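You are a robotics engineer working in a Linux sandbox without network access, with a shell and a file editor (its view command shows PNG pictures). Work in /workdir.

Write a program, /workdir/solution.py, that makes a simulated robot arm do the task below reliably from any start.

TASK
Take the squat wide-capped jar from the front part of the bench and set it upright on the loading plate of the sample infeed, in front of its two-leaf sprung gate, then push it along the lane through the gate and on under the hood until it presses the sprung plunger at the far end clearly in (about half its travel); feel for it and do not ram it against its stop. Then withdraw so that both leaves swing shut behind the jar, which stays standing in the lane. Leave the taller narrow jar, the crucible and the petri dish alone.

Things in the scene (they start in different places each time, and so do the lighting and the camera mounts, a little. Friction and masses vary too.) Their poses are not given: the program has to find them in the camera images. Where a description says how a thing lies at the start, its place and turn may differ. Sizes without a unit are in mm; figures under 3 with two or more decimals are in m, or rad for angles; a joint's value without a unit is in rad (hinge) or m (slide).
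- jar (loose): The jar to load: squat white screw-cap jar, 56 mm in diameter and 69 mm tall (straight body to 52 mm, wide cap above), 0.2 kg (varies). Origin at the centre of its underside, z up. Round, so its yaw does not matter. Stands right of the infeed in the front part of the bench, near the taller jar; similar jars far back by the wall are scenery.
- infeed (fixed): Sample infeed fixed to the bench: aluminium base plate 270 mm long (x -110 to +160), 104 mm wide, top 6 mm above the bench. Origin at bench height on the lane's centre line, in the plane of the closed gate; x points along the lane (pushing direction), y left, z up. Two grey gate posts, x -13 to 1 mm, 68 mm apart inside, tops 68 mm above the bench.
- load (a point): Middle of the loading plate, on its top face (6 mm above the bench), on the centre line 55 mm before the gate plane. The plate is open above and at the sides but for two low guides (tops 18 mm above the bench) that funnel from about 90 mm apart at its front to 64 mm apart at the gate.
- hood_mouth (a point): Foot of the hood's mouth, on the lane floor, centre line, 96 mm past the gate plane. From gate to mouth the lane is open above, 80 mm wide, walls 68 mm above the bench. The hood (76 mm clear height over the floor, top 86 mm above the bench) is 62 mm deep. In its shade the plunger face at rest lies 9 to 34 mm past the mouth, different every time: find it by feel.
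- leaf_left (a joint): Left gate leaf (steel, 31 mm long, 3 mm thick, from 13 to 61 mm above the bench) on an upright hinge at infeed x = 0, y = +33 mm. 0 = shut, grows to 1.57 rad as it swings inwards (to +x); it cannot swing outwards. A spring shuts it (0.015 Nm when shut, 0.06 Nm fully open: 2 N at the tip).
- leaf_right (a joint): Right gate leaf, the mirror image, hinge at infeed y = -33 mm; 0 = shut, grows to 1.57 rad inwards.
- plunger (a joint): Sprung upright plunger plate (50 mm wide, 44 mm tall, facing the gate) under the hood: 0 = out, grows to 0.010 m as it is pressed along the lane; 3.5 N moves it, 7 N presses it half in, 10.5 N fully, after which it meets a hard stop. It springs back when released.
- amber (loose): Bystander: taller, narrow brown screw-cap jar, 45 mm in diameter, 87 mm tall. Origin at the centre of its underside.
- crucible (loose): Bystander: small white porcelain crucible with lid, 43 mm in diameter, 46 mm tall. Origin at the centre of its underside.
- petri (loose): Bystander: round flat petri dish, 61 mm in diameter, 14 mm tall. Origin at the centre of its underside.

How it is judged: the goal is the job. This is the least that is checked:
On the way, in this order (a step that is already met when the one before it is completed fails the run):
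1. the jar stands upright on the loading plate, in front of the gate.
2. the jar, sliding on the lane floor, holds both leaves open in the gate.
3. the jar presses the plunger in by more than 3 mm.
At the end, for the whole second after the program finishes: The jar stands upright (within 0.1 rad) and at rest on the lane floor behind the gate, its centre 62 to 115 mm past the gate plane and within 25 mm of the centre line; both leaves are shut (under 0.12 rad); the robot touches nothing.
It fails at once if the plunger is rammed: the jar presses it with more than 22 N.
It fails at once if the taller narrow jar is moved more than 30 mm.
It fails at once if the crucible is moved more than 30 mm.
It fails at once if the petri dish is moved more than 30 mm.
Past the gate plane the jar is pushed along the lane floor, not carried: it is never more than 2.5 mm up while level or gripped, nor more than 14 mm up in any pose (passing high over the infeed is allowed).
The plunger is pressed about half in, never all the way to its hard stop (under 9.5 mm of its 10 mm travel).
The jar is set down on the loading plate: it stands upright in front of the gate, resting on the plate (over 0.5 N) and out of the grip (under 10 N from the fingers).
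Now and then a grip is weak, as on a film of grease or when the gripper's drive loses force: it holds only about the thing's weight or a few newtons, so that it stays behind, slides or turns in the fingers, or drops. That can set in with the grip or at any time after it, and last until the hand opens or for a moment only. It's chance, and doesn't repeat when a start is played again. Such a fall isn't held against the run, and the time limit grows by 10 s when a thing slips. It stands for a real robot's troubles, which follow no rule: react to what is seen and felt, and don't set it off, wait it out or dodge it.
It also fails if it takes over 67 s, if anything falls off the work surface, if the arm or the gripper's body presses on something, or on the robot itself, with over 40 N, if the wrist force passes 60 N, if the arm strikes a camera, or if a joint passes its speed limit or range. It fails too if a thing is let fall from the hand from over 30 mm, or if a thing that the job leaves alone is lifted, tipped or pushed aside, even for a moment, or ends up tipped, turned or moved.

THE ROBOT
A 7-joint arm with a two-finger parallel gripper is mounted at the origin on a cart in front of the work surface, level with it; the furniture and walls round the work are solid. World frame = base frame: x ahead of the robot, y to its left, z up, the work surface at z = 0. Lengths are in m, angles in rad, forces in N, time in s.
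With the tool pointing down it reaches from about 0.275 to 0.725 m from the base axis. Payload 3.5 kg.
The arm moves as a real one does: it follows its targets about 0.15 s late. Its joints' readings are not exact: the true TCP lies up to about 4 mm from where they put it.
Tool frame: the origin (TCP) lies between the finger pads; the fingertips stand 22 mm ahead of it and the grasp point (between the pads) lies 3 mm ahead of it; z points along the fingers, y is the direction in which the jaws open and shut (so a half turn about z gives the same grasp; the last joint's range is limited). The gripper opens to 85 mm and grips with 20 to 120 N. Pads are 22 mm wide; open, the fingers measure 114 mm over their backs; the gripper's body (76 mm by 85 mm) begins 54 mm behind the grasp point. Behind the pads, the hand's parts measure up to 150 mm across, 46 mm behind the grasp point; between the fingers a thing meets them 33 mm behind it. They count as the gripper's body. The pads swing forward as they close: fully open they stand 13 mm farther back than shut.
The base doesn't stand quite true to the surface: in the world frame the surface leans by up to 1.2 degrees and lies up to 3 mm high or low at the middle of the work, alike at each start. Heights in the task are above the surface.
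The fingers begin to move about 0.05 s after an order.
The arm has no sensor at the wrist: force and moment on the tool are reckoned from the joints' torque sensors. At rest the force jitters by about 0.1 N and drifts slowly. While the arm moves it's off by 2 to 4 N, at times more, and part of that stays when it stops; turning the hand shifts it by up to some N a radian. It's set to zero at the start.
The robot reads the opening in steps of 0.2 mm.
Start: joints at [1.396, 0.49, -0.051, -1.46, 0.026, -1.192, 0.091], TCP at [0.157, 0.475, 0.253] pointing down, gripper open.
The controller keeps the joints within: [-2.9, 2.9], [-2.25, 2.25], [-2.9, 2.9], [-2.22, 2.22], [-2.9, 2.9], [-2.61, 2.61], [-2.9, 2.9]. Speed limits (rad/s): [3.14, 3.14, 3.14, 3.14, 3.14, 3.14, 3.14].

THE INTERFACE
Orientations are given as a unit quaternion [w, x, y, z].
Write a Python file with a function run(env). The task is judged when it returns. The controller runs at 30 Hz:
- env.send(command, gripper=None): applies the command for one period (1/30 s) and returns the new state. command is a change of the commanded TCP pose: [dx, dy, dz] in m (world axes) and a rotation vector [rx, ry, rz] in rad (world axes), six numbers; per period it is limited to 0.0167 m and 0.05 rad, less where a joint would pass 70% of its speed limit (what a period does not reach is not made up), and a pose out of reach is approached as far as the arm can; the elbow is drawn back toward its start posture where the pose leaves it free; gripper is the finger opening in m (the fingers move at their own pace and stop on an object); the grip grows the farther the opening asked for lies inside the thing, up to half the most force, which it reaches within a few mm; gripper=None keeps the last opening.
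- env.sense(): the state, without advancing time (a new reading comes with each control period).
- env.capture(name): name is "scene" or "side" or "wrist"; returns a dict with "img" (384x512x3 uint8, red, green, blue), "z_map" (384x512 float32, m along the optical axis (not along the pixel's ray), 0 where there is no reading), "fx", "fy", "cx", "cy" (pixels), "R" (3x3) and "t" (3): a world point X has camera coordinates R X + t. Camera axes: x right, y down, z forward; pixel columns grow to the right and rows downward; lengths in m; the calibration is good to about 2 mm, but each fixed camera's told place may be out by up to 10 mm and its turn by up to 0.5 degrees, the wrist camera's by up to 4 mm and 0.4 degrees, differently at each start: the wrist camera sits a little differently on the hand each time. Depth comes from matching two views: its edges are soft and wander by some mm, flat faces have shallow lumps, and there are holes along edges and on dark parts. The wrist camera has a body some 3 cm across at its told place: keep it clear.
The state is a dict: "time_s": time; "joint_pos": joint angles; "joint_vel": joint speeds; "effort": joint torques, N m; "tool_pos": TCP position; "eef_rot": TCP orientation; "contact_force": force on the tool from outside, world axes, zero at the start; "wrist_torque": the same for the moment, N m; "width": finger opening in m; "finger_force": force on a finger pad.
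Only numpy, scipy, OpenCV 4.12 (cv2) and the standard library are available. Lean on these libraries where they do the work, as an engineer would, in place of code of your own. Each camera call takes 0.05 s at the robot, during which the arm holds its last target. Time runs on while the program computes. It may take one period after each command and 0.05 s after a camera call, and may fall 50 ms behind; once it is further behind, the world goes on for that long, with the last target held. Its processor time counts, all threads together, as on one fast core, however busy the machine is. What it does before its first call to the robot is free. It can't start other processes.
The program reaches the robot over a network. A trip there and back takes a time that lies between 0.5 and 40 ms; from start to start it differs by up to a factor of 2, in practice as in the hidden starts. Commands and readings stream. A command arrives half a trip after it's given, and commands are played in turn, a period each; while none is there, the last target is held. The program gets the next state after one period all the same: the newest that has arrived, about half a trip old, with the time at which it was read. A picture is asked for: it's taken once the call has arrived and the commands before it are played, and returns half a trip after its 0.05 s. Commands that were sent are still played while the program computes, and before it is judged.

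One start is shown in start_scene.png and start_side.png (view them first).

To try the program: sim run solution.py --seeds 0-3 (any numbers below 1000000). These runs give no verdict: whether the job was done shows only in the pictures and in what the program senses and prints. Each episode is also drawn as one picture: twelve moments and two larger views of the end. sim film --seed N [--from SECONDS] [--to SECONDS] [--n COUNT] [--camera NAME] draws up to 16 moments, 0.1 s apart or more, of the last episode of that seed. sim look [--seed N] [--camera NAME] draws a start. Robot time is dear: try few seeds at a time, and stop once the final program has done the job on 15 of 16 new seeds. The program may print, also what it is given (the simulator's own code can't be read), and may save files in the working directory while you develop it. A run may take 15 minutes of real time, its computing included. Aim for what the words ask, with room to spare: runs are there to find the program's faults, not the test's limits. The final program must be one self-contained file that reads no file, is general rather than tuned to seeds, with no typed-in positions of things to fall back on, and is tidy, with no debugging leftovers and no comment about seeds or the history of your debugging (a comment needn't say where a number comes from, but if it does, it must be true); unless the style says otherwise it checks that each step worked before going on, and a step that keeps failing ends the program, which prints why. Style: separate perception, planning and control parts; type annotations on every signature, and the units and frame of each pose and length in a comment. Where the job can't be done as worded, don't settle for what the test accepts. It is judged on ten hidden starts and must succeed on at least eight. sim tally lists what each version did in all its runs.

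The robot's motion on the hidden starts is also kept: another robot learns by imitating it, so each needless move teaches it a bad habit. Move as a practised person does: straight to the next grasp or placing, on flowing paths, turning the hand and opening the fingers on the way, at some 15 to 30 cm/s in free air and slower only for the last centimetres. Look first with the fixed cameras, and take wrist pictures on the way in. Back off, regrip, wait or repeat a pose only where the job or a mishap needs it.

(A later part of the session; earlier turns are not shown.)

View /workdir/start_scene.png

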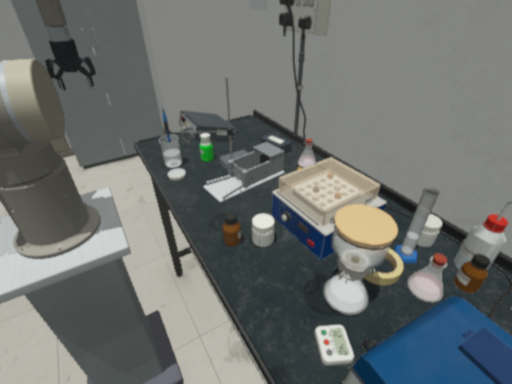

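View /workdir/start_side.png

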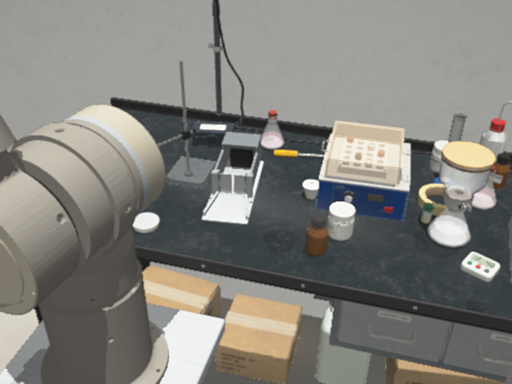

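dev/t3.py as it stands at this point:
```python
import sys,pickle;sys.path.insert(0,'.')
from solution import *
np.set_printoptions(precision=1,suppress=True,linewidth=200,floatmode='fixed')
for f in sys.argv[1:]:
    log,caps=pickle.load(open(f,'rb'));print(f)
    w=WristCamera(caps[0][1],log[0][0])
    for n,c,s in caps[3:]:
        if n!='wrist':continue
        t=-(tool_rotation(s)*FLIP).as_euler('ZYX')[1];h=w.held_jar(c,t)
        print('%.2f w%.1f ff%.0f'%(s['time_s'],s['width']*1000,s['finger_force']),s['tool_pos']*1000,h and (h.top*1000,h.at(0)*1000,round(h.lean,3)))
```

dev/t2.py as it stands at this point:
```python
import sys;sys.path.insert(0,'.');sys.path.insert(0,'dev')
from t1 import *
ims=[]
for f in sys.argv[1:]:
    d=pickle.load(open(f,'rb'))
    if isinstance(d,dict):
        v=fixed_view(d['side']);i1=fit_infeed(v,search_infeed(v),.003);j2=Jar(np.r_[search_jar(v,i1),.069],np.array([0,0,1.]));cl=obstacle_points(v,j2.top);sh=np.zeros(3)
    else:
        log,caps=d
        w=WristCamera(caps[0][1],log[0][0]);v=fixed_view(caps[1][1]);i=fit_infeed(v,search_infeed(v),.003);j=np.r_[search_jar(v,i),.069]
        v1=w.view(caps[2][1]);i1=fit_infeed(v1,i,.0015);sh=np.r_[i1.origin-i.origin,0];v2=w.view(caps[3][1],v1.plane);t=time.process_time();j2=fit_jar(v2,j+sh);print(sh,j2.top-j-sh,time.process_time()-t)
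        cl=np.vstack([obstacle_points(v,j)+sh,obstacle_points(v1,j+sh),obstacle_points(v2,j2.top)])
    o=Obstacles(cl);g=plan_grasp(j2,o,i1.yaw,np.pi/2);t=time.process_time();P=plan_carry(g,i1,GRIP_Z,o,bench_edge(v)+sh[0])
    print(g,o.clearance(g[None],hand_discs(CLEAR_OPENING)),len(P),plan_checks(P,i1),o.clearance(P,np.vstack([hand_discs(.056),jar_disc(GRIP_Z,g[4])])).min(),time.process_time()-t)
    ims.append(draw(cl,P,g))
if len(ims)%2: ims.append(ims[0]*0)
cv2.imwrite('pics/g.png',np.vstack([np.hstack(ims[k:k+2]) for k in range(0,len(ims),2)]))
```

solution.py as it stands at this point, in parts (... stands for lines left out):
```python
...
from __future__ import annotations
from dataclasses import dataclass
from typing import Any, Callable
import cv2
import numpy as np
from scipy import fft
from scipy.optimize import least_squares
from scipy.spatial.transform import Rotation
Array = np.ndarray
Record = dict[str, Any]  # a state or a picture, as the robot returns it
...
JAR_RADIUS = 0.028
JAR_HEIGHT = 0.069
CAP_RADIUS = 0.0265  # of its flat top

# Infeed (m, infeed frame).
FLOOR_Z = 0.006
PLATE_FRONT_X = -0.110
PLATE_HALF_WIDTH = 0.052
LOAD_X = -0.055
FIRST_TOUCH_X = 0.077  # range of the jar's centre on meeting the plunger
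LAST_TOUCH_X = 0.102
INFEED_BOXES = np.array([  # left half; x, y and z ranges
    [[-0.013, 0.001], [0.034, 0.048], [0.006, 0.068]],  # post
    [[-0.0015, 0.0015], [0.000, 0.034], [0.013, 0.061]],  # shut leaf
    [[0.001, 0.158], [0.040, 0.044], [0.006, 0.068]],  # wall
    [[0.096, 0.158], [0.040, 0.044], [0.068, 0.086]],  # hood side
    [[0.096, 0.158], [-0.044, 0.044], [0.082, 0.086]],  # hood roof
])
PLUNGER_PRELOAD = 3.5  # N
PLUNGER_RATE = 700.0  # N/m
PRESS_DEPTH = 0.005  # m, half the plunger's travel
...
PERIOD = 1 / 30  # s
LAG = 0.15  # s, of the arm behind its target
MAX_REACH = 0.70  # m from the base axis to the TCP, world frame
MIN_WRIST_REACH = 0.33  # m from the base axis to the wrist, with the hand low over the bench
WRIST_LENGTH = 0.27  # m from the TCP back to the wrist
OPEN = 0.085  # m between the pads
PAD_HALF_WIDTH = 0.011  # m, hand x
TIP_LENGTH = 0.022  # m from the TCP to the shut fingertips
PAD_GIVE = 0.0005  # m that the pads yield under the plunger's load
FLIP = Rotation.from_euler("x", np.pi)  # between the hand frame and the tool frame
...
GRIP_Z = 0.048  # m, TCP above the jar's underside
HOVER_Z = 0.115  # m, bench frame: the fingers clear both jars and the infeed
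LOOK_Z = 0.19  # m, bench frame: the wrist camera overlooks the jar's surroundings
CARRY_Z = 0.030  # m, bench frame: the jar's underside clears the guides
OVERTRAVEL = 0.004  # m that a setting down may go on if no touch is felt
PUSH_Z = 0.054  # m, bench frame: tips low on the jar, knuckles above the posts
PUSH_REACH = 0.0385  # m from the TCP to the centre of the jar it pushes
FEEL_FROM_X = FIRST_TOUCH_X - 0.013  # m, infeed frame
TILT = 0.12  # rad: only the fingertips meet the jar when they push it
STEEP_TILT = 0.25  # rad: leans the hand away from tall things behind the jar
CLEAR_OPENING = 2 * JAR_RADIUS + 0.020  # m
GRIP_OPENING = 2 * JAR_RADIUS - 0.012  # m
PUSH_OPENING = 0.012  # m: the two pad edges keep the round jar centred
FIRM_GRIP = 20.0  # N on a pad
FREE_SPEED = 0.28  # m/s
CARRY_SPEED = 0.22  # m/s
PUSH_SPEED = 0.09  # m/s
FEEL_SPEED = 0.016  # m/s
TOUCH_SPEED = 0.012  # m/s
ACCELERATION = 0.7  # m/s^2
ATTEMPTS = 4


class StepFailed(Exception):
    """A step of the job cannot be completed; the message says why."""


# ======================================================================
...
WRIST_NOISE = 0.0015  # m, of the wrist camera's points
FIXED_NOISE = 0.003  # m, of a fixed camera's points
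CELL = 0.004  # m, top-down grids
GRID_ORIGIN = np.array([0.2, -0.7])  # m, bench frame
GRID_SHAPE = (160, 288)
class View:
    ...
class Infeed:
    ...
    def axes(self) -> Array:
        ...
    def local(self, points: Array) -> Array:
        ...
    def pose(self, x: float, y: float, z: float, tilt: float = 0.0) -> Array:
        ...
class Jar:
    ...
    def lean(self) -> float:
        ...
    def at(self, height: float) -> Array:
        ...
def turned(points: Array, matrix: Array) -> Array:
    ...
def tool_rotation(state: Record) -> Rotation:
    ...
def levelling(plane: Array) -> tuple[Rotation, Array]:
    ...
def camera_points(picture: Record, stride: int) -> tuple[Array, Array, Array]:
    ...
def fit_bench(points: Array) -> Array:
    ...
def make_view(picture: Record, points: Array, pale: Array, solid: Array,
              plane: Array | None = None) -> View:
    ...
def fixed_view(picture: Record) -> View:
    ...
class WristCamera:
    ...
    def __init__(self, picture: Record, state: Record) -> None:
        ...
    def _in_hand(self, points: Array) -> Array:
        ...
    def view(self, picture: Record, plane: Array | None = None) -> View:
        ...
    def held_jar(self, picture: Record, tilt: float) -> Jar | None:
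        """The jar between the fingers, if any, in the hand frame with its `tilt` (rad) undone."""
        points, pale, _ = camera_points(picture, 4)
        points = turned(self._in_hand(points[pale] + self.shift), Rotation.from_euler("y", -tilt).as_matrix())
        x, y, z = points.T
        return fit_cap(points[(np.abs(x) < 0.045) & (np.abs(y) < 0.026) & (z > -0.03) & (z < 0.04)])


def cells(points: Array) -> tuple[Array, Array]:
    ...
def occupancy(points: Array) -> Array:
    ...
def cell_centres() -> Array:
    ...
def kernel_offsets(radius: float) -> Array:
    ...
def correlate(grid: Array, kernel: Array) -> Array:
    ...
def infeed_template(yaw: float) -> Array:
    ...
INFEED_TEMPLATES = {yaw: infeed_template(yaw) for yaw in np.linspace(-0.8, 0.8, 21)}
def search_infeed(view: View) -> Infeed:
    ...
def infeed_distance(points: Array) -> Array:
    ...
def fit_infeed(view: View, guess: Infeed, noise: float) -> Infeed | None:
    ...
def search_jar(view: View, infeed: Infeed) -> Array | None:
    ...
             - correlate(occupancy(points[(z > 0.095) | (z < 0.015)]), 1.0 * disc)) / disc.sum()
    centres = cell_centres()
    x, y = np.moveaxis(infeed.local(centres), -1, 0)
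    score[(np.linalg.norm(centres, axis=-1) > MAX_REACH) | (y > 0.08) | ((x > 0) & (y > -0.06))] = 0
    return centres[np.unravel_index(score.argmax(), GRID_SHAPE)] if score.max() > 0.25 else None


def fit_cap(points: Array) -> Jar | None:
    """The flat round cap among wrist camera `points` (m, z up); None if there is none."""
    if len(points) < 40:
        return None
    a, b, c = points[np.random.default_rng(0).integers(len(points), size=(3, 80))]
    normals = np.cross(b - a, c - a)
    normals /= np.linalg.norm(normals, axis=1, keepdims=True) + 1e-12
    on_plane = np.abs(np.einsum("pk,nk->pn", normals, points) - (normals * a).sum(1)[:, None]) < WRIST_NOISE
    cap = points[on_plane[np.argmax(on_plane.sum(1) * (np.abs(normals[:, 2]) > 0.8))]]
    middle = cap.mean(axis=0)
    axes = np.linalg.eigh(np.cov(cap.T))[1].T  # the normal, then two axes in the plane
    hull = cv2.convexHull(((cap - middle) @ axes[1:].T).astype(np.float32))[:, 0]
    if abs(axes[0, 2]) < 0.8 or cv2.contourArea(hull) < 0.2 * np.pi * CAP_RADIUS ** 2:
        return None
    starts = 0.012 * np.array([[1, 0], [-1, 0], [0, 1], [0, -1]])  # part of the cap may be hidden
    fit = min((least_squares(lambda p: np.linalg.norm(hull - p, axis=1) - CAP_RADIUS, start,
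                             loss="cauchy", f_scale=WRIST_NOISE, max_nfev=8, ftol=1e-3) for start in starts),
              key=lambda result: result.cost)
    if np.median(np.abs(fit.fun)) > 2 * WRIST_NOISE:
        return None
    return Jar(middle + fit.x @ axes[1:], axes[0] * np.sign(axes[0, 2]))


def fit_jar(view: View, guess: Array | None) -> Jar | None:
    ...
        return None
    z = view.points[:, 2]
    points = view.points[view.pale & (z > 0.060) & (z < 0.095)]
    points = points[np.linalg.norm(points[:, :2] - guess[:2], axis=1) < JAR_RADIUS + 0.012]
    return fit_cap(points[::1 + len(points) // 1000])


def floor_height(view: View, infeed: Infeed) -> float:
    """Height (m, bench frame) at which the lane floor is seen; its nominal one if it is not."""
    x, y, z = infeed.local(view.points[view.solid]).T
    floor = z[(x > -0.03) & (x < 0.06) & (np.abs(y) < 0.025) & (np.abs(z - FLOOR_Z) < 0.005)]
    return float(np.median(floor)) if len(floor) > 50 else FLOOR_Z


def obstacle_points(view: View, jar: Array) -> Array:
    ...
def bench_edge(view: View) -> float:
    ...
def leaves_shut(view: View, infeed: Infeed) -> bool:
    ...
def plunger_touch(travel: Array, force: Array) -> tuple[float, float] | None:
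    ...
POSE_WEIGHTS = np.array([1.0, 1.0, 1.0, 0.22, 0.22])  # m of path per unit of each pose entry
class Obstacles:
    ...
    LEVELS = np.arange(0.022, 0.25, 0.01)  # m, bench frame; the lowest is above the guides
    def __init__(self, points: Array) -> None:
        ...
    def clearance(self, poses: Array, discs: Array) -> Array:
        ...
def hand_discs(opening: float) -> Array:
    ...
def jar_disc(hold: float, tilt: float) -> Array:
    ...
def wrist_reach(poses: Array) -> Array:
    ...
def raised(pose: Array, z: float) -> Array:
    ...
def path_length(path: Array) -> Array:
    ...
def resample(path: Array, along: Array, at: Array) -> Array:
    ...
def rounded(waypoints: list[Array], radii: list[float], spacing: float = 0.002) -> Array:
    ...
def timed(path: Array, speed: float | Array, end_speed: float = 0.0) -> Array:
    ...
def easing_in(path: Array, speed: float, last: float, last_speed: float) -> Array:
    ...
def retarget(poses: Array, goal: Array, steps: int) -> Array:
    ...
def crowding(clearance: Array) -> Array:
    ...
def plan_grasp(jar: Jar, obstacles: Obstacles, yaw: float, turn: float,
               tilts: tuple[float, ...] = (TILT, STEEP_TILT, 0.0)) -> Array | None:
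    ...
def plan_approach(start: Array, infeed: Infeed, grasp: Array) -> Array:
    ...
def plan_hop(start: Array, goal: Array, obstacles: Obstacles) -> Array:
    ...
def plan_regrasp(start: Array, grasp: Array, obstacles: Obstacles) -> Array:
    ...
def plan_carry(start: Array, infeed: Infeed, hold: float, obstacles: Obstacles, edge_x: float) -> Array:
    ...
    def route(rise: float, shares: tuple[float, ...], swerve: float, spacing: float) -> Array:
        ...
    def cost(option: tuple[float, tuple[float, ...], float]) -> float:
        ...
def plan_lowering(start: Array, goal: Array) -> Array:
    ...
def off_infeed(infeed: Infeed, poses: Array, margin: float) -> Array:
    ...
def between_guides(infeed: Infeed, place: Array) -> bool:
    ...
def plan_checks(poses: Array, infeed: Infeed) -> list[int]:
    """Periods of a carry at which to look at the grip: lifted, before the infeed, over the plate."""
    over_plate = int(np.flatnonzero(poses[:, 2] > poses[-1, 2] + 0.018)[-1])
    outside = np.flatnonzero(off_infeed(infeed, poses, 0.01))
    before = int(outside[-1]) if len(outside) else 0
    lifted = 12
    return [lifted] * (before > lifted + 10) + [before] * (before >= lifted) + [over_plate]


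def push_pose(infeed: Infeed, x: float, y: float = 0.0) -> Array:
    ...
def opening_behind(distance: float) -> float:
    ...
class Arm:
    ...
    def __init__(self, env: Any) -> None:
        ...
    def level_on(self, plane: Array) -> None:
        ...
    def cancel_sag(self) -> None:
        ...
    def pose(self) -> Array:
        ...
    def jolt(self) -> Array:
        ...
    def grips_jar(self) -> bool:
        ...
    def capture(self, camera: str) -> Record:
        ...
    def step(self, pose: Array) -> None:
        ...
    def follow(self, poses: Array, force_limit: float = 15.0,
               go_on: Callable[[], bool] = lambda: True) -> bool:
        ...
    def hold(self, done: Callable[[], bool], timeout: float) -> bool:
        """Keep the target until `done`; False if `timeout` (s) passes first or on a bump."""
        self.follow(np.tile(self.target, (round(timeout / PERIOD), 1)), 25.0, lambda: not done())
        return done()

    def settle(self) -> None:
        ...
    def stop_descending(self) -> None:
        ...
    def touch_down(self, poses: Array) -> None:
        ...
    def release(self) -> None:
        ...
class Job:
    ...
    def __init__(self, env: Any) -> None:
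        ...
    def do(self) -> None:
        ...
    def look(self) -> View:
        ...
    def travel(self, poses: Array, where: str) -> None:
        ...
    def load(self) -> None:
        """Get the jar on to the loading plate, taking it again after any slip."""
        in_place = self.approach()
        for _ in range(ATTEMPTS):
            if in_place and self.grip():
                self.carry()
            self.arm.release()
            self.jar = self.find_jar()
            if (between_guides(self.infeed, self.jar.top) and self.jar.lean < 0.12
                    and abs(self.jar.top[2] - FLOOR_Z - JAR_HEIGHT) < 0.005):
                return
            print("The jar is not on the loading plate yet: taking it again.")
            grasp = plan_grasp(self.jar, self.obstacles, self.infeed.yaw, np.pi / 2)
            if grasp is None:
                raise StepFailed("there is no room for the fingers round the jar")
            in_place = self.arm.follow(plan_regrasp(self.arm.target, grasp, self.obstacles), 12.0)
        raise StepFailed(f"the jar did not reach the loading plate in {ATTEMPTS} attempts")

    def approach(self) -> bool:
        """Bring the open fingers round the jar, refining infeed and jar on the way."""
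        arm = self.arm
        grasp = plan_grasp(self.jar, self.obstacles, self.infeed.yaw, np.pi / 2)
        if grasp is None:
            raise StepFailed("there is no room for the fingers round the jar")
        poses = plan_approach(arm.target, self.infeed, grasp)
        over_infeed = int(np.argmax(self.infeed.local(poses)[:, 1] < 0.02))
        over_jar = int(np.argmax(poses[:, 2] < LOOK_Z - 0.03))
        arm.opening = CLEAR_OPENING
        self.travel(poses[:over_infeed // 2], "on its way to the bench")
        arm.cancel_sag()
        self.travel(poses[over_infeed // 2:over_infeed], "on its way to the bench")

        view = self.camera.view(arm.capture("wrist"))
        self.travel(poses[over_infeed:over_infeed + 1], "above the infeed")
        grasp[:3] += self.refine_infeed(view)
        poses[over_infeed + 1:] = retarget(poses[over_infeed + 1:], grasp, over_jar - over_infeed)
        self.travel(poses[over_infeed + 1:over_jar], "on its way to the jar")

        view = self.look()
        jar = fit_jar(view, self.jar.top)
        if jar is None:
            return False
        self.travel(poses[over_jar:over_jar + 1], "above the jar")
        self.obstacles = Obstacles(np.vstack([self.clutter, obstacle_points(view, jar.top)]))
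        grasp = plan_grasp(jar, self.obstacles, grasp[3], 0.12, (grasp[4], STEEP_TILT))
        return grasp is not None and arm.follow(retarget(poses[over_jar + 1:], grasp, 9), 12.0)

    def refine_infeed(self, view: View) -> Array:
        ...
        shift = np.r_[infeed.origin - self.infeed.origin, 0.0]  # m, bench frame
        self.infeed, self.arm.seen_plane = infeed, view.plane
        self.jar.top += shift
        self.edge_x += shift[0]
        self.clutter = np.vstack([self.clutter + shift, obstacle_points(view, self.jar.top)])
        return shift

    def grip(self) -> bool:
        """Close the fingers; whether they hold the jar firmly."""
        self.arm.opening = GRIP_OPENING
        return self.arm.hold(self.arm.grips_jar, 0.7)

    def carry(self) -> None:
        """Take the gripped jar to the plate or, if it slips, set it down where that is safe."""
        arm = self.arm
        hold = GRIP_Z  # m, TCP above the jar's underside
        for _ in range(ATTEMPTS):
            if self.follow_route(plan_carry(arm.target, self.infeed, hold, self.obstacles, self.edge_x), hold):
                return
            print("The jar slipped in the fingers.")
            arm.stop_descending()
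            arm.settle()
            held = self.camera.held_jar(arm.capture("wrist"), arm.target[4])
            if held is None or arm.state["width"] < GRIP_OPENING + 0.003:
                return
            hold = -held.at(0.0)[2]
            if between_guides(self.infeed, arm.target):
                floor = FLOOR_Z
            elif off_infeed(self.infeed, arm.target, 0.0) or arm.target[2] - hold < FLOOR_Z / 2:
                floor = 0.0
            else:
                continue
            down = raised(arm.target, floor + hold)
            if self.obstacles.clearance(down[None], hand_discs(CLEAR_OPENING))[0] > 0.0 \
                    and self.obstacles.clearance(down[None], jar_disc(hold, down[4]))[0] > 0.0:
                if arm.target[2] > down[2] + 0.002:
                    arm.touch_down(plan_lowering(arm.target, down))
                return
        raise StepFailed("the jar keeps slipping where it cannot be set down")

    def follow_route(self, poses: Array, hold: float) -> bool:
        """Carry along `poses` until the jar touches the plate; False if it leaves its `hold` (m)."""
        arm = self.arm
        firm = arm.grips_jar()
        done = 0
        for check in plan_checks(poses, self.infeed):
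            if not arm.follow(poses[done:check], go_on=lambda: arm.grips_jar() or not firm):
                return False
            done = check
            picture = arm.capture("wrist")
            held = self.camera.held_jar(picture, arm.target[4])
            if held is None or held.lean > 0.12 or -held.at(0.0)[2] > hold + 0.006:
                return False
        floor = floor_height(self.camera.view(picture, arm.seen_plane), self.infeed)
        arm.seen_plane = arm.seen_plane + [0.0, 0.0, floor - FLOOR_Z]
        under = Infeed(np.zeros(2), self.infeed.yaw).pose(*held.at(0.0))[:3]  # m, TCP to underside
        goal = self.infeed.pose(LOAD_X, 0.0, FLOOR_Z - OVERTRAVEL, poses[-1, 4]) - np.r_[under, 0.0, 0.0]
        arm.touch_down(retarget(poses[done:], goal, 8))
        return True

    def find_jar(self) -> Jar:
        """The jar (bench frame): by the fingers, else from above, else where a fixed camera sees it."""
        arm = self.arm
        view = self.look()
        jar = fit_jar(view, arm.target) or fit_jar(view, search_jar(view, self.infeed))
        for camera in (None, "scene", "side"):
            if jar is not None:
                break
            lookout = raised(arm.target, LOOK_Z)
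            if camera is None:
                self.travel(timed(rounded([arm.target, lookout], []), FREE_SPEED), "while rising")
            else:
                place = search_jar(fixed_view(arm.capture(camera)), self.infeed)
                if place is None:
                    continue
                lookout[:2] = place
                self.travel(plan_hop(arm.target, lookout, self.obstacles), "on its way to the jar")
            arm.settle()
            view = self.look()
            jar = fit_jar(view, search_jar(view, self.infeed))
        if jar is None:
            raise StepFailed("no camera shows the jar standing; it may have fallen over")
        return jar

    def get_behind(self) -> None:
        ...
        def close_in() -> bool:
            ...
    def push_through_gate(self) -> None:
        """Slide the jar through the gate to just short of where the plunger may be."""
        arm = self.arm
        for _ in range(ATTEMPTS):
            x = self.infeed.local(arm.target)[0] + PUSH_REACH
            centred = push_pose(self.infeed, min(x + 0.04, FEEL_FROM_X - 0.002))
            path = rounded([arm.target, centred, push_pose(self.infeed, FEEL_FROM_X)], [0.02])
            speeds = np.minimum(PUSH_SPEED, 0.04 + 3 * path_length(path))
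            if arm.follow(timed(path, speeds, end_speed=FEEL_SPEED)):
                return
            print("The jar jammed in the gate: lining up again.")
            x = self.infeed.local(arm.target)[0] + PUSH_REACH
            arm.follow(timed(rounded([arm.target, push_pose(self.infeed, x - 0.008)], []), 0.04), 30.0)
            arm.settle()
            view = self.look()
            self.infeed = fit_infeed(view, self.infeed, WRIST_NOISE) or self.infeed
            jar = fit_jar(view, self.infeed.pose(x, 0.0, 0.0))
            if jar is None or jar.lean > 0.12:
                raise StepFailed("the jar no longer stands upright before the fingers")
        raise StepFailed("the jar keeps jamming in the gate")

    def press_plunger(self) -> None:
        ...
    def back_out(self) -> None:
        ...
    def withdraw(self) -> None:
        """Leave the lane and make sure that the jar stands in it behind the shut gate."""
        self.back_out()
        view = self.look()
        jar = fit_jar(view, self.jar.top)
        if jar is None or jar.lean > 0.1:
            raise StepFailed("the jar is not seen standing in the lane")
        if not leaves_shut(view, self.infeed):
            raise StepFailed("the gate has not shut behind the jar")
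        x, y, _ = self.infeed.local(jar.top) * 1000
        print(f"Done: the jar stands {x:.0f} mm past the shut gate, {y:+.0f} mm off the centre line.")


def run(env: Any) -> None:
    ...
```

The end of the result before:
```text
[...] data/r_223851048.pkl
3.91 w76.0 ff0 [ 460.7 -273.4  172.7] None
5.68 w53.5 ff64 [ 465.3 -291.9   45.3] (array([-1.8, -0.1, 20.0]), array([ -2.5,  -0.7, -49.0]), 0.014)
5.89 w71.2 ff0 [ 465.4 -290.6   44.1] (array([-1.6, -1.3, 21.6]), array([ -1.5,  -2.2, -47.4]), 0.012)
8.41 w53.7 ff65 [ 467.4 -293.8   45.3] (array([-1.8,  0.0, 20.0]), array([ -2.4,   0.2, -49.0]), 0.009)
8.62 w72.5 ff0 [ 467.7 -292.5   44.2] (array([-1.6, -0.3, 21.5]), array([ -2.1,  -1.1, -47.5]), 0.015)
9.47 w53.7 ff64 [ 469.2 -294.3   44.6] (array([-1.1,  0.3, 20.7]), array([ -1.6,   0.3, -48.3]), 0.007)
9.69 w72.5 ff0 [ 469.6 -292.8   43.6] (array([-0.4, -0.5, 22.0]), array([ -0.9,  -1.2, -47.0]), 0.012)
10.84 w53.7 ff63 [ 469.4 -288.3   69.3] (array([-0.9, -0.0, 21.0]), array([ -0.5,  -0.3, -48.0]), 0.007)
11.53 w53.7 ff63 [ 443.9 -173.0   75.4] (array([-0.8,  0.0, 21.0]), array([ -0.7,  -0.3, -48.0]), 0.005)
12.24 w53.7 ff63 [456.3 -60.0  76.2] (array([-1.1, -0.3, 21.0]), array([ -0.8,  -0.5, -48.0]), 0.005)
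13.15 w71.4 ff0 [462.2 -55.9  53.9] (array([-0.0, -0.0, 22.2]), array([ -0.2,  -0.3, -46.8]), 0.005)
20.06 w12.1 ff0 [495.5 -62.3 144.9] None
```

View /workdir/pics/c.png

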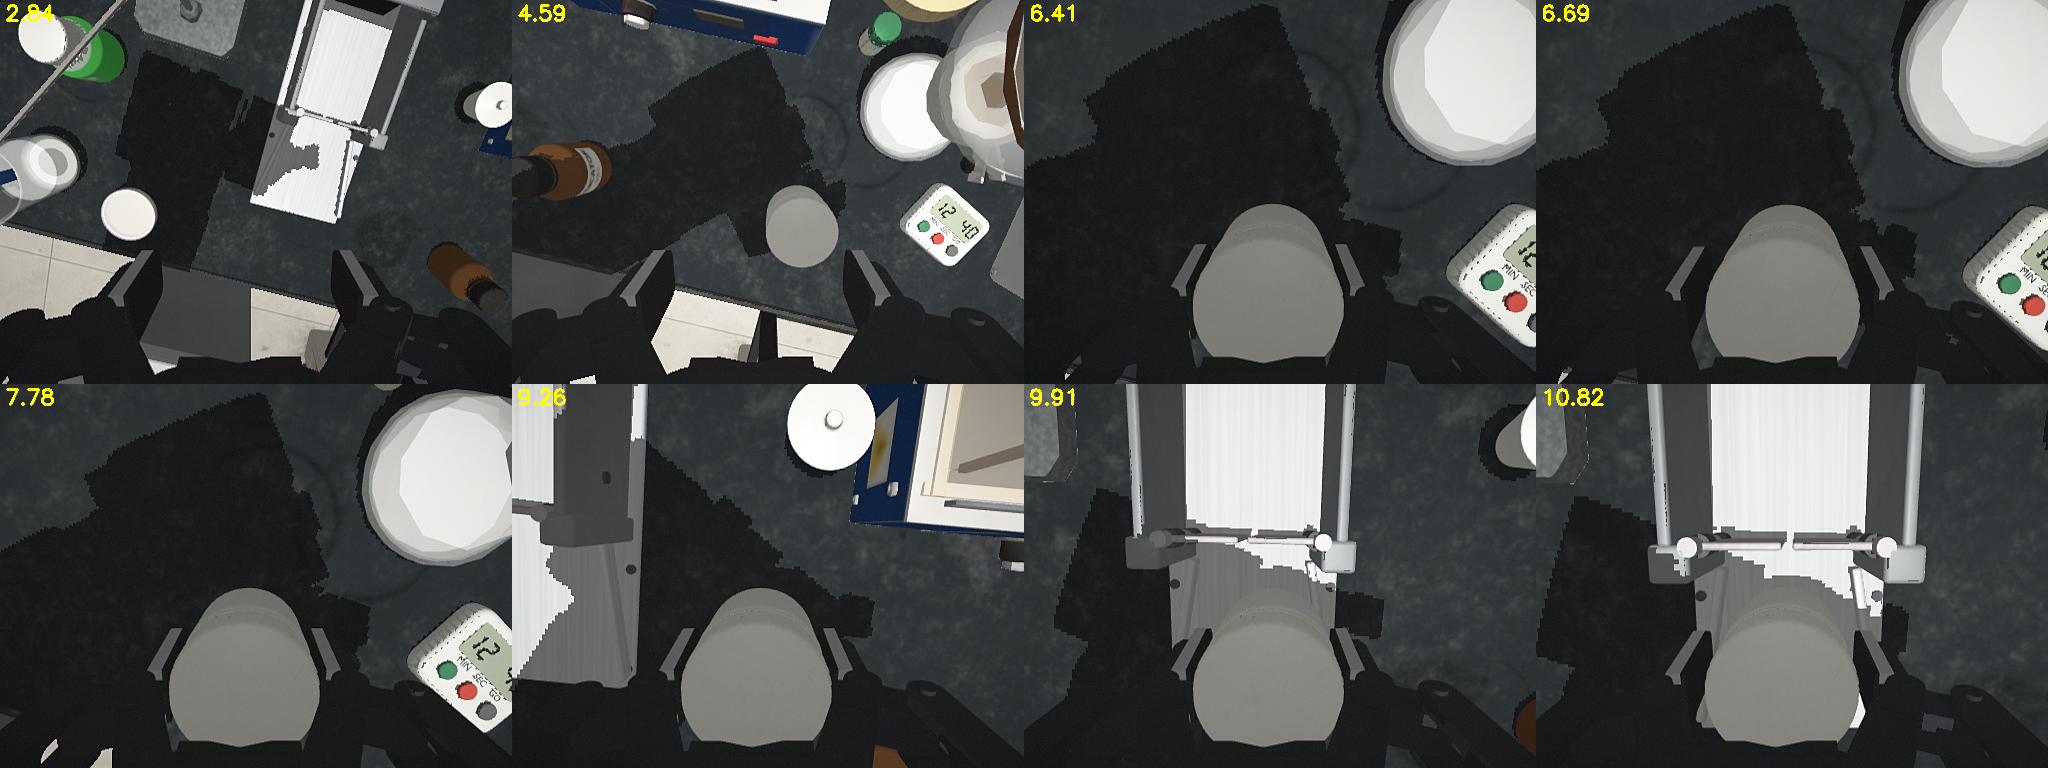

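```bash
cd /workdir; cat > dev/t4.py <<'E'
import sys,pickle;sys.path.insert(0,'.')
from solution import *
np.set_printoptions(precision=1,suppress=True,linewidth=200,floatmode='fixed')
ims=[]
for f in sys.argv[1:]:
    log,caps=pickle.load(open(f,'rb'));print(f)
    w=WristCamera(caps[0][1],log[0][0]);v=fixed_view(caps[1][1]);i=fit_infeed(v,search_infeed(v),.003);v1=w.view(caps[2][1]);i=fit_infeed(v1,i,.0015)
    for n,c,s in caps[3:]:
        v=w.view(c,v1.plane);R,o=levelling(v1.plane);p=R.inv().apply(s['tool_pos']-o)
        if s['width']>.06 and p[2]<.1 and abs(i.local(p)[1])<.02: g=p
        elif s['width']<.02: g=i.pose(.09,0,0)
        else: continue
        j=fit_jar(v,g);k=fit_infeed(v,i,.0015);print('%.2f'%s['time_s'],i.local(p)*1000,j and (i.local(j.top)*1000,round(j.lean,3)),k and (i.local(k.origin)*1000,round(k.yaw-i.yaw,3)),leaves_shut(v,i),floor_height(v,i))
        P=i.local(v.points);m=(P[:,2]>.06)&(P[:,2]<.095);P=P[m];pa=v.pale[m];c0=i.local(g)
        im=np.zeros((384,384,3),np.uint8);r=(192-(P[:,0]-c0[0])*3000).astype(int);q=(192-(P[:,1]-c0[1])*3000).astype(int);m=(r>=0)&(r<383)&(q>=0)&(q<383)
        col=cv2.applyColorMap(((P[:,2]-.06)/.035*255).astype(np.uint8)[:,None],cv2.COLORMAP_TURBO)[:,0];col[~pa]=60
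        for a in(0,1):
            for b in(0,1): im[r[m]+a,q[m]+b]=col[m]
        if j: t=i.local(j.top);cv2.circle(im,(int(192-(t[1]-c0[1])*3000),int(192-(t[0]-c0[0])*3000)),80,(255,255,255))
        ims.append(np.hstack([c['img'][...,::-1],im]))
if len(ims)%2: ims.append(ims[0]*0)
cv2.imwrite('pics/g.png',np.vstack([np.hstack(ims[k:k+2]) for k in range(0,len(ims),2)]))
E
python3 dev/t4.py data/r_2238*
```

View /workdir/pics/g.png

```text
data/r_223808224.pkl
10.82 [-50.3   0.5  53.8] (array([-50.8,   0.2,  75.9]), 0.01) (array([-0.5, -2.0]), np.float64(-0.005)) True 0.0068218156364856924
data/r_223817565.pkl
8.64 [-50.8   0.5  53.5] (array([-50.6,  -0.4,  75.6]), 0.009) (array([ 0.2, -1.7]), np.float64(0.002)) True 0.006472331006079806
15.34 [-17.8   0.5 145.2] (array([92.7,  1.4, 75.8]), 0.01) (array([-27.6,   0.2]), np.float64(-0.005)) True 0.006574948948472225
data/r_223832944.pkl
11.88 [-52.0  -1.1  55.4] (array([-52.1,  -0.9,  76.7]), 0.013) (array([-1.3, -2.2]), np.float64(-0.0)) True 0.007187960893331343
18.54 [-17.9   0.2 145.1] None (array([-33.0,  -1.1]), np.float64(0.005)) True 0.00681153961762729
data/r_223851048.pkl
13.15 [-51.5   0.5  53.5] (array([-51.5,   0.5,  75.1]), 0.01) (array([ 0.5, -1.7]), np.float64(-0.001)) True 0.006142929445718559
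20.06 [-18.1   0.4 144.6] None (array([-26.6,  -1.2]), np.float64(0.01)) True 0.006092193698884656
```

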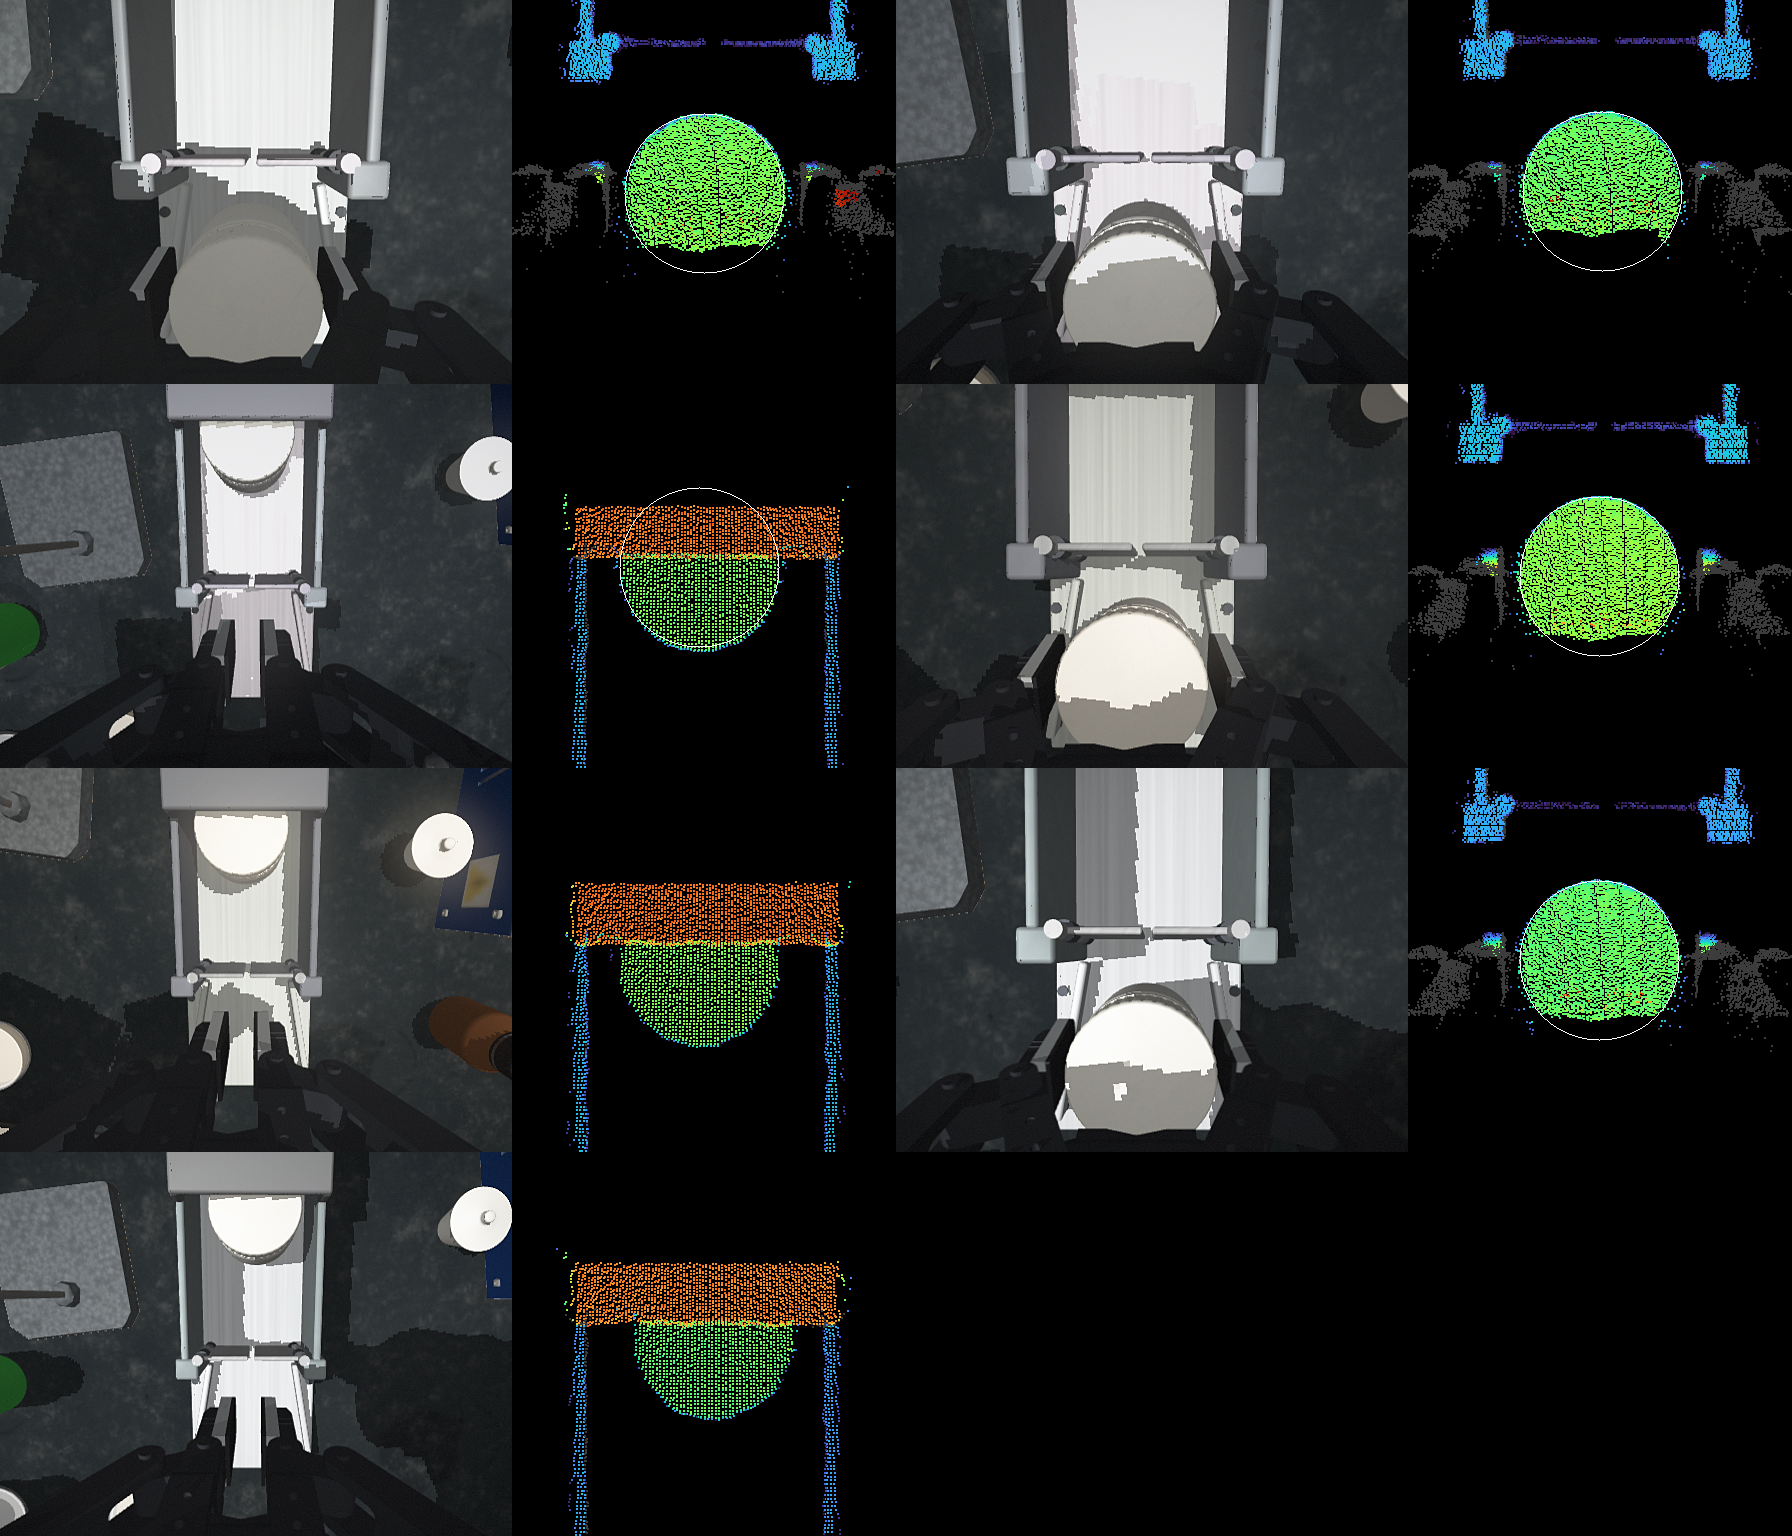

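```bash
cd /workdir; cat > dev/ed.py <<'E'
s=open('/workdir/solution.py').read()
def rep(a,b):
    global s
    assert s.count(a)>=1,a
    s=s.replace(a,b)
def between(a,b,new):
    global s
    i=s.index(a);j=s.index(b,i) if b else len(s)
    s=s[:i]+new+s[j:]
def save(): open('/workdir/solution.py','w').write(s)
E
PYTHONPATH=dev python3 - <<'E'
from ed import *
between('    hull = cv2.convexHull','def floor_height','''    if abs(axes[0, 2]) < 0.8:
        return None
    centre = fit_rim(turned(cap - middle, axes)[:, 1:])
    return None if centre is None else Jar(middle + centre @ axes[1:], axes[0] * np.sign(axes[0, 2]))


def fit_jar(view: View, guess: Array | None, ceiling: float = 0.095) -> Jar | None:
    """The standing jar near `guess` and under `ceiling` (m, bench frame) in a wrist view, if any."""
    if guess is None:
        return None
    z = view.points[:, 2]
    points = view.points[view.pale & (z > 0.060) & (z < ceiling)]
    return fit_cap(points[np.linalg.norm(points[:, :2] - guess[:2], axis=1) < JAR_RADIUS + 0.015])


''')
rep('def fit_cap(','''def fit_rim(points: Array) -> Array | None:
    """Centre (m) of the cap's disc, which may be partly hidden, among plane `points` (m, about 0)."""
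    pixel, half = 0.001, 80  # m; pixels
    image = np.zeros((2 * half, 2 * half), np.uint8)
    cols, rows = np.clip(np.rint(points / pixel).astype(int) + half, 0, 2 * half - 1).T
    image[rows, cols] = 1
    image = cv2.morphologyEx(image, cv2.MORPH_CLOSE, np.ones((4, 4), np.uint8), anchor=(2, 2))
    outline = max(cv2.findContours(image, cv2.RETR_EXTERNAL, cv2.CHAIN_APPROX_NONE)[0], key=cv2.contourArea)
    if cv2.contourArea(outline) * pixel ** 2 < 0.2 * np.pi * CAP_RADIUS ** 2:
        return None
    rim = (outline[:, 0] - half) * pixel
    start = (np.array(cv2.minEnclosingCircle(outline)[0]) - half) * pixel
    fit = least_squares(lambda p: np.linalg.norm(rim - p, axis=1) - CAP_RADIUS, start,
                        loss="arctan", f_scale=WRIST_NOISE, max_nfev=15, ftol=1e-4)
    return fit.x if np.mean(np.abs(fit.fun) < 1.5 * WRIST_NOISE) > 0.45 else None


def fit_cap('''.replace("np.ones((4, 4), np.uint8), anchor=(2, 2))","np.ones((5, 5), np.uint8))"))
rep('''    on_plane = np.abs(np.einsum("pk,nk->pn", normals, points) - (normals * a).sum(1)[:, None]) < WRIST_NOISE
    cap = points[on_plane[np.argmax(on_plane.sum(1) * (np.abs(normals[:, 2]) > 0.8))]]
''','''    levels = (normals * a).sum(axis=1)
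    voters = points[::1 + len(points) // 500]
    votes = (np.abs(np.einsum("nk,pk->np", voters, normals) - levels) < WRIST_NOISE).sum(axis=0)
    best = np.argmax(votes * (np.abs(normals[:, 2]) > 0.8))
    cap = points[np.abs((points * normals[best]).sum(axis=1) - levels[best]) < 1.5 * WRIST_NOISE]
''')
rep("camera_points(picture, 4)","camera_points(picture, 3)")
rep("jar = fit_jar(view, self.jar.top)\n        if jar is None or jar.lean > 0.1:","jar = fit_jar(view, self.jar.top, HOOD_UNDERSIDE_Z)\n        if jar is None or jar.lean > 0.1:")
rep("FIRST_TOUCH_X = 0.077","HOOD_UNDERSIDE_Z = 0.082\nFIRST_TOUCH_X = 0.077")
rep('''            view = self.look()
            self.infeed = fit_infeed(view, self.infeed, WRIST_NOISE) or self.infeed
            jar = fit_jar(view, self.infeed.pose(x, 0.0, 0.0))
''','''            jar = fit_jar(self.look(), self.infeed.pose(x, 0.0, 0.0))
''')
rep("The jar jammed in the gate: lining up again.","The jar jammed in the gate: easing off and trying again.")
rep('''            if in_place and self.grip():
                self.carry()
            self.arm.release()
            self.jar = self.find_jar()
''','''            if in_place:
                self.carry()
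            self.arm.release()
            view = self.look()
            self.jar = self.find_jar(view)
''')
rep('''< 0.005):
                return
            print("The jar is not''','''< 0.005):
                self.infeed = fit_infeed(view, self.infeed, WRIST_NOISE) or self.infeed
                return
            print("The jar is not''')
rep('''    def find_jar(self) -> Jar:
        """The jar (bench frame): by the fingers, else from above, else where a fixed camera sees it."""
        arm = self.arm
        view = self.look()
''','''    def find_jar(self, view: View) -> Jar:
        """The jar (bench frame): in the wrist `view`, else from above, else by a fixed camera."""
        arm = self.arm
''')
between('    def grip(self)','    def find_jar','''    def carry(self) -> None:
        """Grip the jar and take it to the plate or, if it slips, set it down where that is safe."""
        arm = self.arm
        arm.opening = GRIP_OPENING
        arm.step(arm.target)
        poses = plan_carry(arm.target, self.infeed, GRIP_Z, self.obstacles, self.edge_x)
        if not arm.hold(arm.grips_jar, 0.7):
            print("The fingers did not get a firm grip.")
            return
        hold = GRIP_Z  # m, TCP above the jar's underside
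        for _ in range(ATTEMPTS):
            if self.follow_route(poses, hold):
                return
            print("The jar slipped in the fingers or met something.")
            arm.stop_descending()
            arm.settle()
            held = self.camera.held_jar(arm.capture("wrist"), arm.target[4])
            if held is None or arm.state["width"] < GRIP_OPENING + 0.003:
                return
            hold = -held.at(0.0)[2]
            down = plan_refuge(arm.target, hold, self.infeed, self.obstacles)
            if down is not None:
                if arm.target[2] > down[2] + 0.003:
                    arm.touch_down(plan_lowering(arm.target, down))
                return
            poses = plan_carry(arm.target, self.infeed, hold, self.obstacles, self.edge_x)
        raise StepFailed("the jar keeps slipping where it cannot be set down")

    def follow_route(self, poses: Array, hold: float) -> bool:
        """Carry along `poses` until the jar touches the plate; False if it leaves its `hold` (m)."""
        arm = self.arm
        firm = arm.grips_jar()
        done = LIFT_OFF_PERIODS
        if not arm.follow(poses[:done], 35.0):  # closing pads press the jar on the bench
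            return False
        for check in plan_checks(poses, self.infeed):
            if not arm.follow(poses[done:check], go_on=lambda: arm.grips_jar() or not firm):
                return False
            done = max(done, check)
            picture = arm.capture("wrist")
            held = self.camera.held_jar(picture, arm.target[4])
            if held is None or held.lean > 0.12 or -held.at(0.0)[2] > hold + 0.006:
                return False
        floor = floor_height(self.camera.view(picture, arm.seen_plane), self.infeed)
        arm.seen_plane = arm.seen_plane + [0.0, 0.0, floor - FLOOR_Z]
        arm.touch_down(retarget(poses[done:], raised(poses[-1], FLOOR_Z - held.at(0.0)[2] - OVERTRAVEL), 8))
        return True

''')
rep('''    lifted = 12
    return [lifted] * (before > lifted + 10) + [before] * (before >= lifted) + [over_plate]
''','''    lifted = LIFT_OFF_PERIODS + 2
    return [lifted] * (before > lifted + 10) + [before] * (before >= lifted) + [over_plate]


def plan_refuge(pose: Array, hold: float, infeed: Infeed, obstacles: Obstacles) -> Array | None:
    """Hand pose right under `pose` that sets down a jar held `hold` (m) up; None if none is safe."""
    if between_guides(infeed, pose):
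        return raised(pose, FLOOR_Z + hold)
    if pose[2] - hold < FLOOR_Z / 2:  # it has slid down to the bench already
        return pose
    down = raised(pose, hold)
    discs = np.vstack([hand_discs(CLEAR_OPENING), jar_disc(hold, pose[4])])
    return down if off_infeed(infeed, pose, 0.0) and obstacles.clearance(down[None], discs)[0] > 0.0 else None
''')
rep("ATTEMPTS = 4\n","LIFT_OFF_PERIODS = 10  # from ordering a lift until the jar is off the bench\nATTEMPTS = 4\n")
rep("self.follow(np.tile(self.target, (round(timeout / PERIOD), 1)), 25.0,","self.follow(np.tile(self.target, (round(timeout / PERIOD), 1)), 35.0,")
save()
E
sed -i 's/j=fit_jar(v,g);/j=fit_jar(v,g,.082 if s["width"]<.02 else .095);J=[fit_jar(v,g+np.r_[np.random.randn(2)*.004,np.zeros(len(g)-2)],.082 if s["width"]<.02 else .095) for _ in range(20)];print("spread",np.ptp([a.top for a in J if a],axis=0)*1000,sum(a is None for a in J));/' dev/t4.py
python3 dev/t4.py data/r_2238* data/r_223327016.pkl; python3 dev/t3.py data/r_223808224.pkl data/r_223327016.pkl data/r_223292349.pkl;python3 dev/t2.py data/r_*
```

```text
data/r_223808224.pkl
spread [0.2 0.2 0.0] 0
10.82 [-50.3   0.5  53.8] (array([-51.1,  -0.1,  75.9]), 0.011) (array([-0.5, -2.0]), np.float64(-0.005)) True 0.0068218156364856924
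data/r_223817565.pkl
spread [0.2 0.1 0.0] 0
8.64 [-50.8   0.5  53.5] (array([-51.1,   0.5,  75.6]), 0.013) (array([ 0.2, -1.7]), np.float64(0.002)) True 0.006472331006079806
spread [0.3 0.2 0.0] 0
15.34 [-17.8   0.5 145.2] (array([92.5,  1.2, 75.8]), 0.003) (array([-27.6,   0.2]), np.float64(-0.005)) True 0.006574948948472225
data/r_223832944.pkl
spread [0.2 0.2 0.0] 0
11.88 [-52.0  -1.1  55.4] (array([-52.7,  -0.6,  76.6]), 0.01) (array([-1.3, -2.2]), np.float64(-0.0)) True 0.007187960893331343
spread [0.5 0.5 0.1] 0
18.54 [-17.9   0.2 145.1] (array([88.9,  1.8, 76.1]), 0.009) (array([-33.0,  -1.1]), np.float64(0.005)) True 0.00681153961762729
data/r_223851048.pkl
spread [0.1 0.1 0.0] 0
13.15 [-51.5   0.5  53.5] (array([-51.7,   0.6,  75.2]), 0.007) (array([ 0.5, -1.7]), np.float64(-0.001)) True 0.006142929445718559
spread [0.6 0.4 0.1] 0
20.06 [-18.1   0.4 144.6] (array([92.7, -3.1, 75.2]), 0.012) (array([-26.6,  -1.2]), np.float64(0.01)) True 0.006092193698884656
data/r_223327016.pkl
spread [0.3 0.3 0.0] 0
8.16 [-53.1   0.5  46.7] (array([-52.3,  -0.5,  76.9]), 0.012) (array([ 0.0, -2.8]), np.float64(0.009)) True 0.007619617649006496
spread [0.7 0.2 0.4] 0
14.62 [63.3 -0.0 53.3] (array([101.8,   4.1,  77.6]), 0.033) (array([-25.2,   0.8]), np.float64(-0.014)) False 0.007486458904339387
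spread [0.3 0.5 0.1] 0
15.36 [56.6  0.6 53.6] (array([97.5,  4.3, 77.3]), 0.02) (array([-27.7,  -1.8]), np.float64(0.008)) False 0.007472796108294685
spread [0.4 0.3 0.2] 0
16.79 [-20.1   0.4 148.6] (array([97.8,  4.6, 76.9]), 0.009) None True 0.007284004291948731
data/r_223808224.pkl
4.59 w76.0 ff0 [ 403.4 -461.3  166.2] None
6.41 w53.9 ff65 [ 403.9 -483.1   44.0] (array([-1.7,  0.4, 20.6]), array([ -1.8,   0.2, -48.4]), 0.004)
6.69 w72.6 ff0 [ 404.4 -481.5   42.2] (array([-1.5, -0.5, 22.6]), array([ -2.3,  -1.2, -46.4]), 0.016)
7.78 w53.9 ff64 [ 410.9 -479.6   65.9] (array([-1.6,  0.1, 20.4]), array([ -2.4,  -0.0, -48.6]), 0.011)
9.26 w53.9 ff64 [ 463.7 -200.8   76.1] (array([-1.8,  0.1, 20.4]), array([ -2.6,  -0.2, -48.6]), 0.012)
9.91 w53.9 ff64 [462.7 -88.9  77.2] (array([-1.9,  0.3, 20.5]), array([ -2.3,   0.1, -48.5]), 0.007)
10.82 w72.6 ff0 [463.1 -79.5  54.9] (array([-0.4, -0.2, 22.5]), array([ -1.3,  -0.5, -46.5]), 0.014)
data/r_223327016.pkl
4.06 w85.0 ff0 [ 424.5 -289.2  158.9] None
5.19 w53.4 ff64 [ 433.0 -304.6   40.1] (array([-0.7, -0.2, 26.2]), array([ -2.6,  -0.0, -42.8]), 0.027)
5.49 w53.4 ff63 [ 432.6 -303.9   45.7] (array([-0.7, -0.1, 26.1]), array([ -2.4,  -0.0, -42.9]), 0.025)
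7.33 w53.4 ff63 [443.8 -55.2  90.4] (array([-1.1, -0.3, 26.1]), array([ -2.2,  -0.3, -42.9]), 0.016)
8.16 w71.9 ff0 [444.4 -52.8  46.7] (array([ 1.0, -0.7, 30.0]), array([ -0.6,  -0.8, -38.9]), 0.023)
14.62 w8.1 ff4 [559.1 -72.6  52.4] None
15.36 w8.1 ff0 [552.7 -70.9  52.7] (array([41.1,  3.6, 23.2]), array([ 41.2,   3.7, -45.8]), 0.002)
16.79 w8.1 ff0 [477.2 -61.4 148.2] None
data/r_223292349.pkl
4.44 w85.0 ff0 [ 446.7 -451.6  152.7] None
5.97 w43.9 ff0 [ 451.2 -462.9   94.6] None
6.45 w43.9 ff0 [ 442.9 -446.5  109.8] None
8.38 w43.9 ff0 [ 428.8 -119.9   86.9] None
[-0.0011  0.0071  0.    ] [0.0008 0.0033 0.0036] 0.012682127000000154
[ 0.4517 -0.4618  0.0516 -0.0245  0.25  ] [0.0132] 95 [12, 46, 64] 0.013150401294231416 0.08316347899999998
[ 0.0042 -0.0003  0.    ] [0.0028 0.0015 0.0044] 0.007536665999999581
[ 0.431  -0.3028  0.0524 -0.3999  0.12  ] [0.0216] 92 [12, 43, 61] 0.014362799108028412 0.06849378000000028
[-0.0046  0.0042  0.    ] [0.0016 0.0006 0.0048] 0.00949536800000006
[ 0.4009 -0.4794  0.0528  0.1727  0.12  ] [0.0212] 99 [12, 52, 69] 0.008000002175569534 0.05678475300000008
[0.0016 0.0039 0.    ] [ 0.0017 -0.0042  0.0018] 0.008789198000000109
[ 0.4392 -0.2204  0.0498 -0.132   0.12  ] [0.0563] 71 [21, 40] 0.019987595200538635 0.06911530100000007
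[-0.0004  0.007   0.    ] [-0.0002  0.0042  0.0038] 0.00969938899999967
[ 0.4515 -0.461   0.0518 -0.0234  0.25  ] [0.0136] 94 [12, 45, 63] 0.014000002175569536 0.07766389000000018
[-0.0101 -0.0095  0.    ] [ 0.0043 -0.0001  0.0013] 0.009637801000000223
[ 0.4622 -0.2898  0.0493 -0.1331  0.12  ] [0.0204] 79 [12, 30, 48] 0.018362802386283874 0.08828246499999981
```

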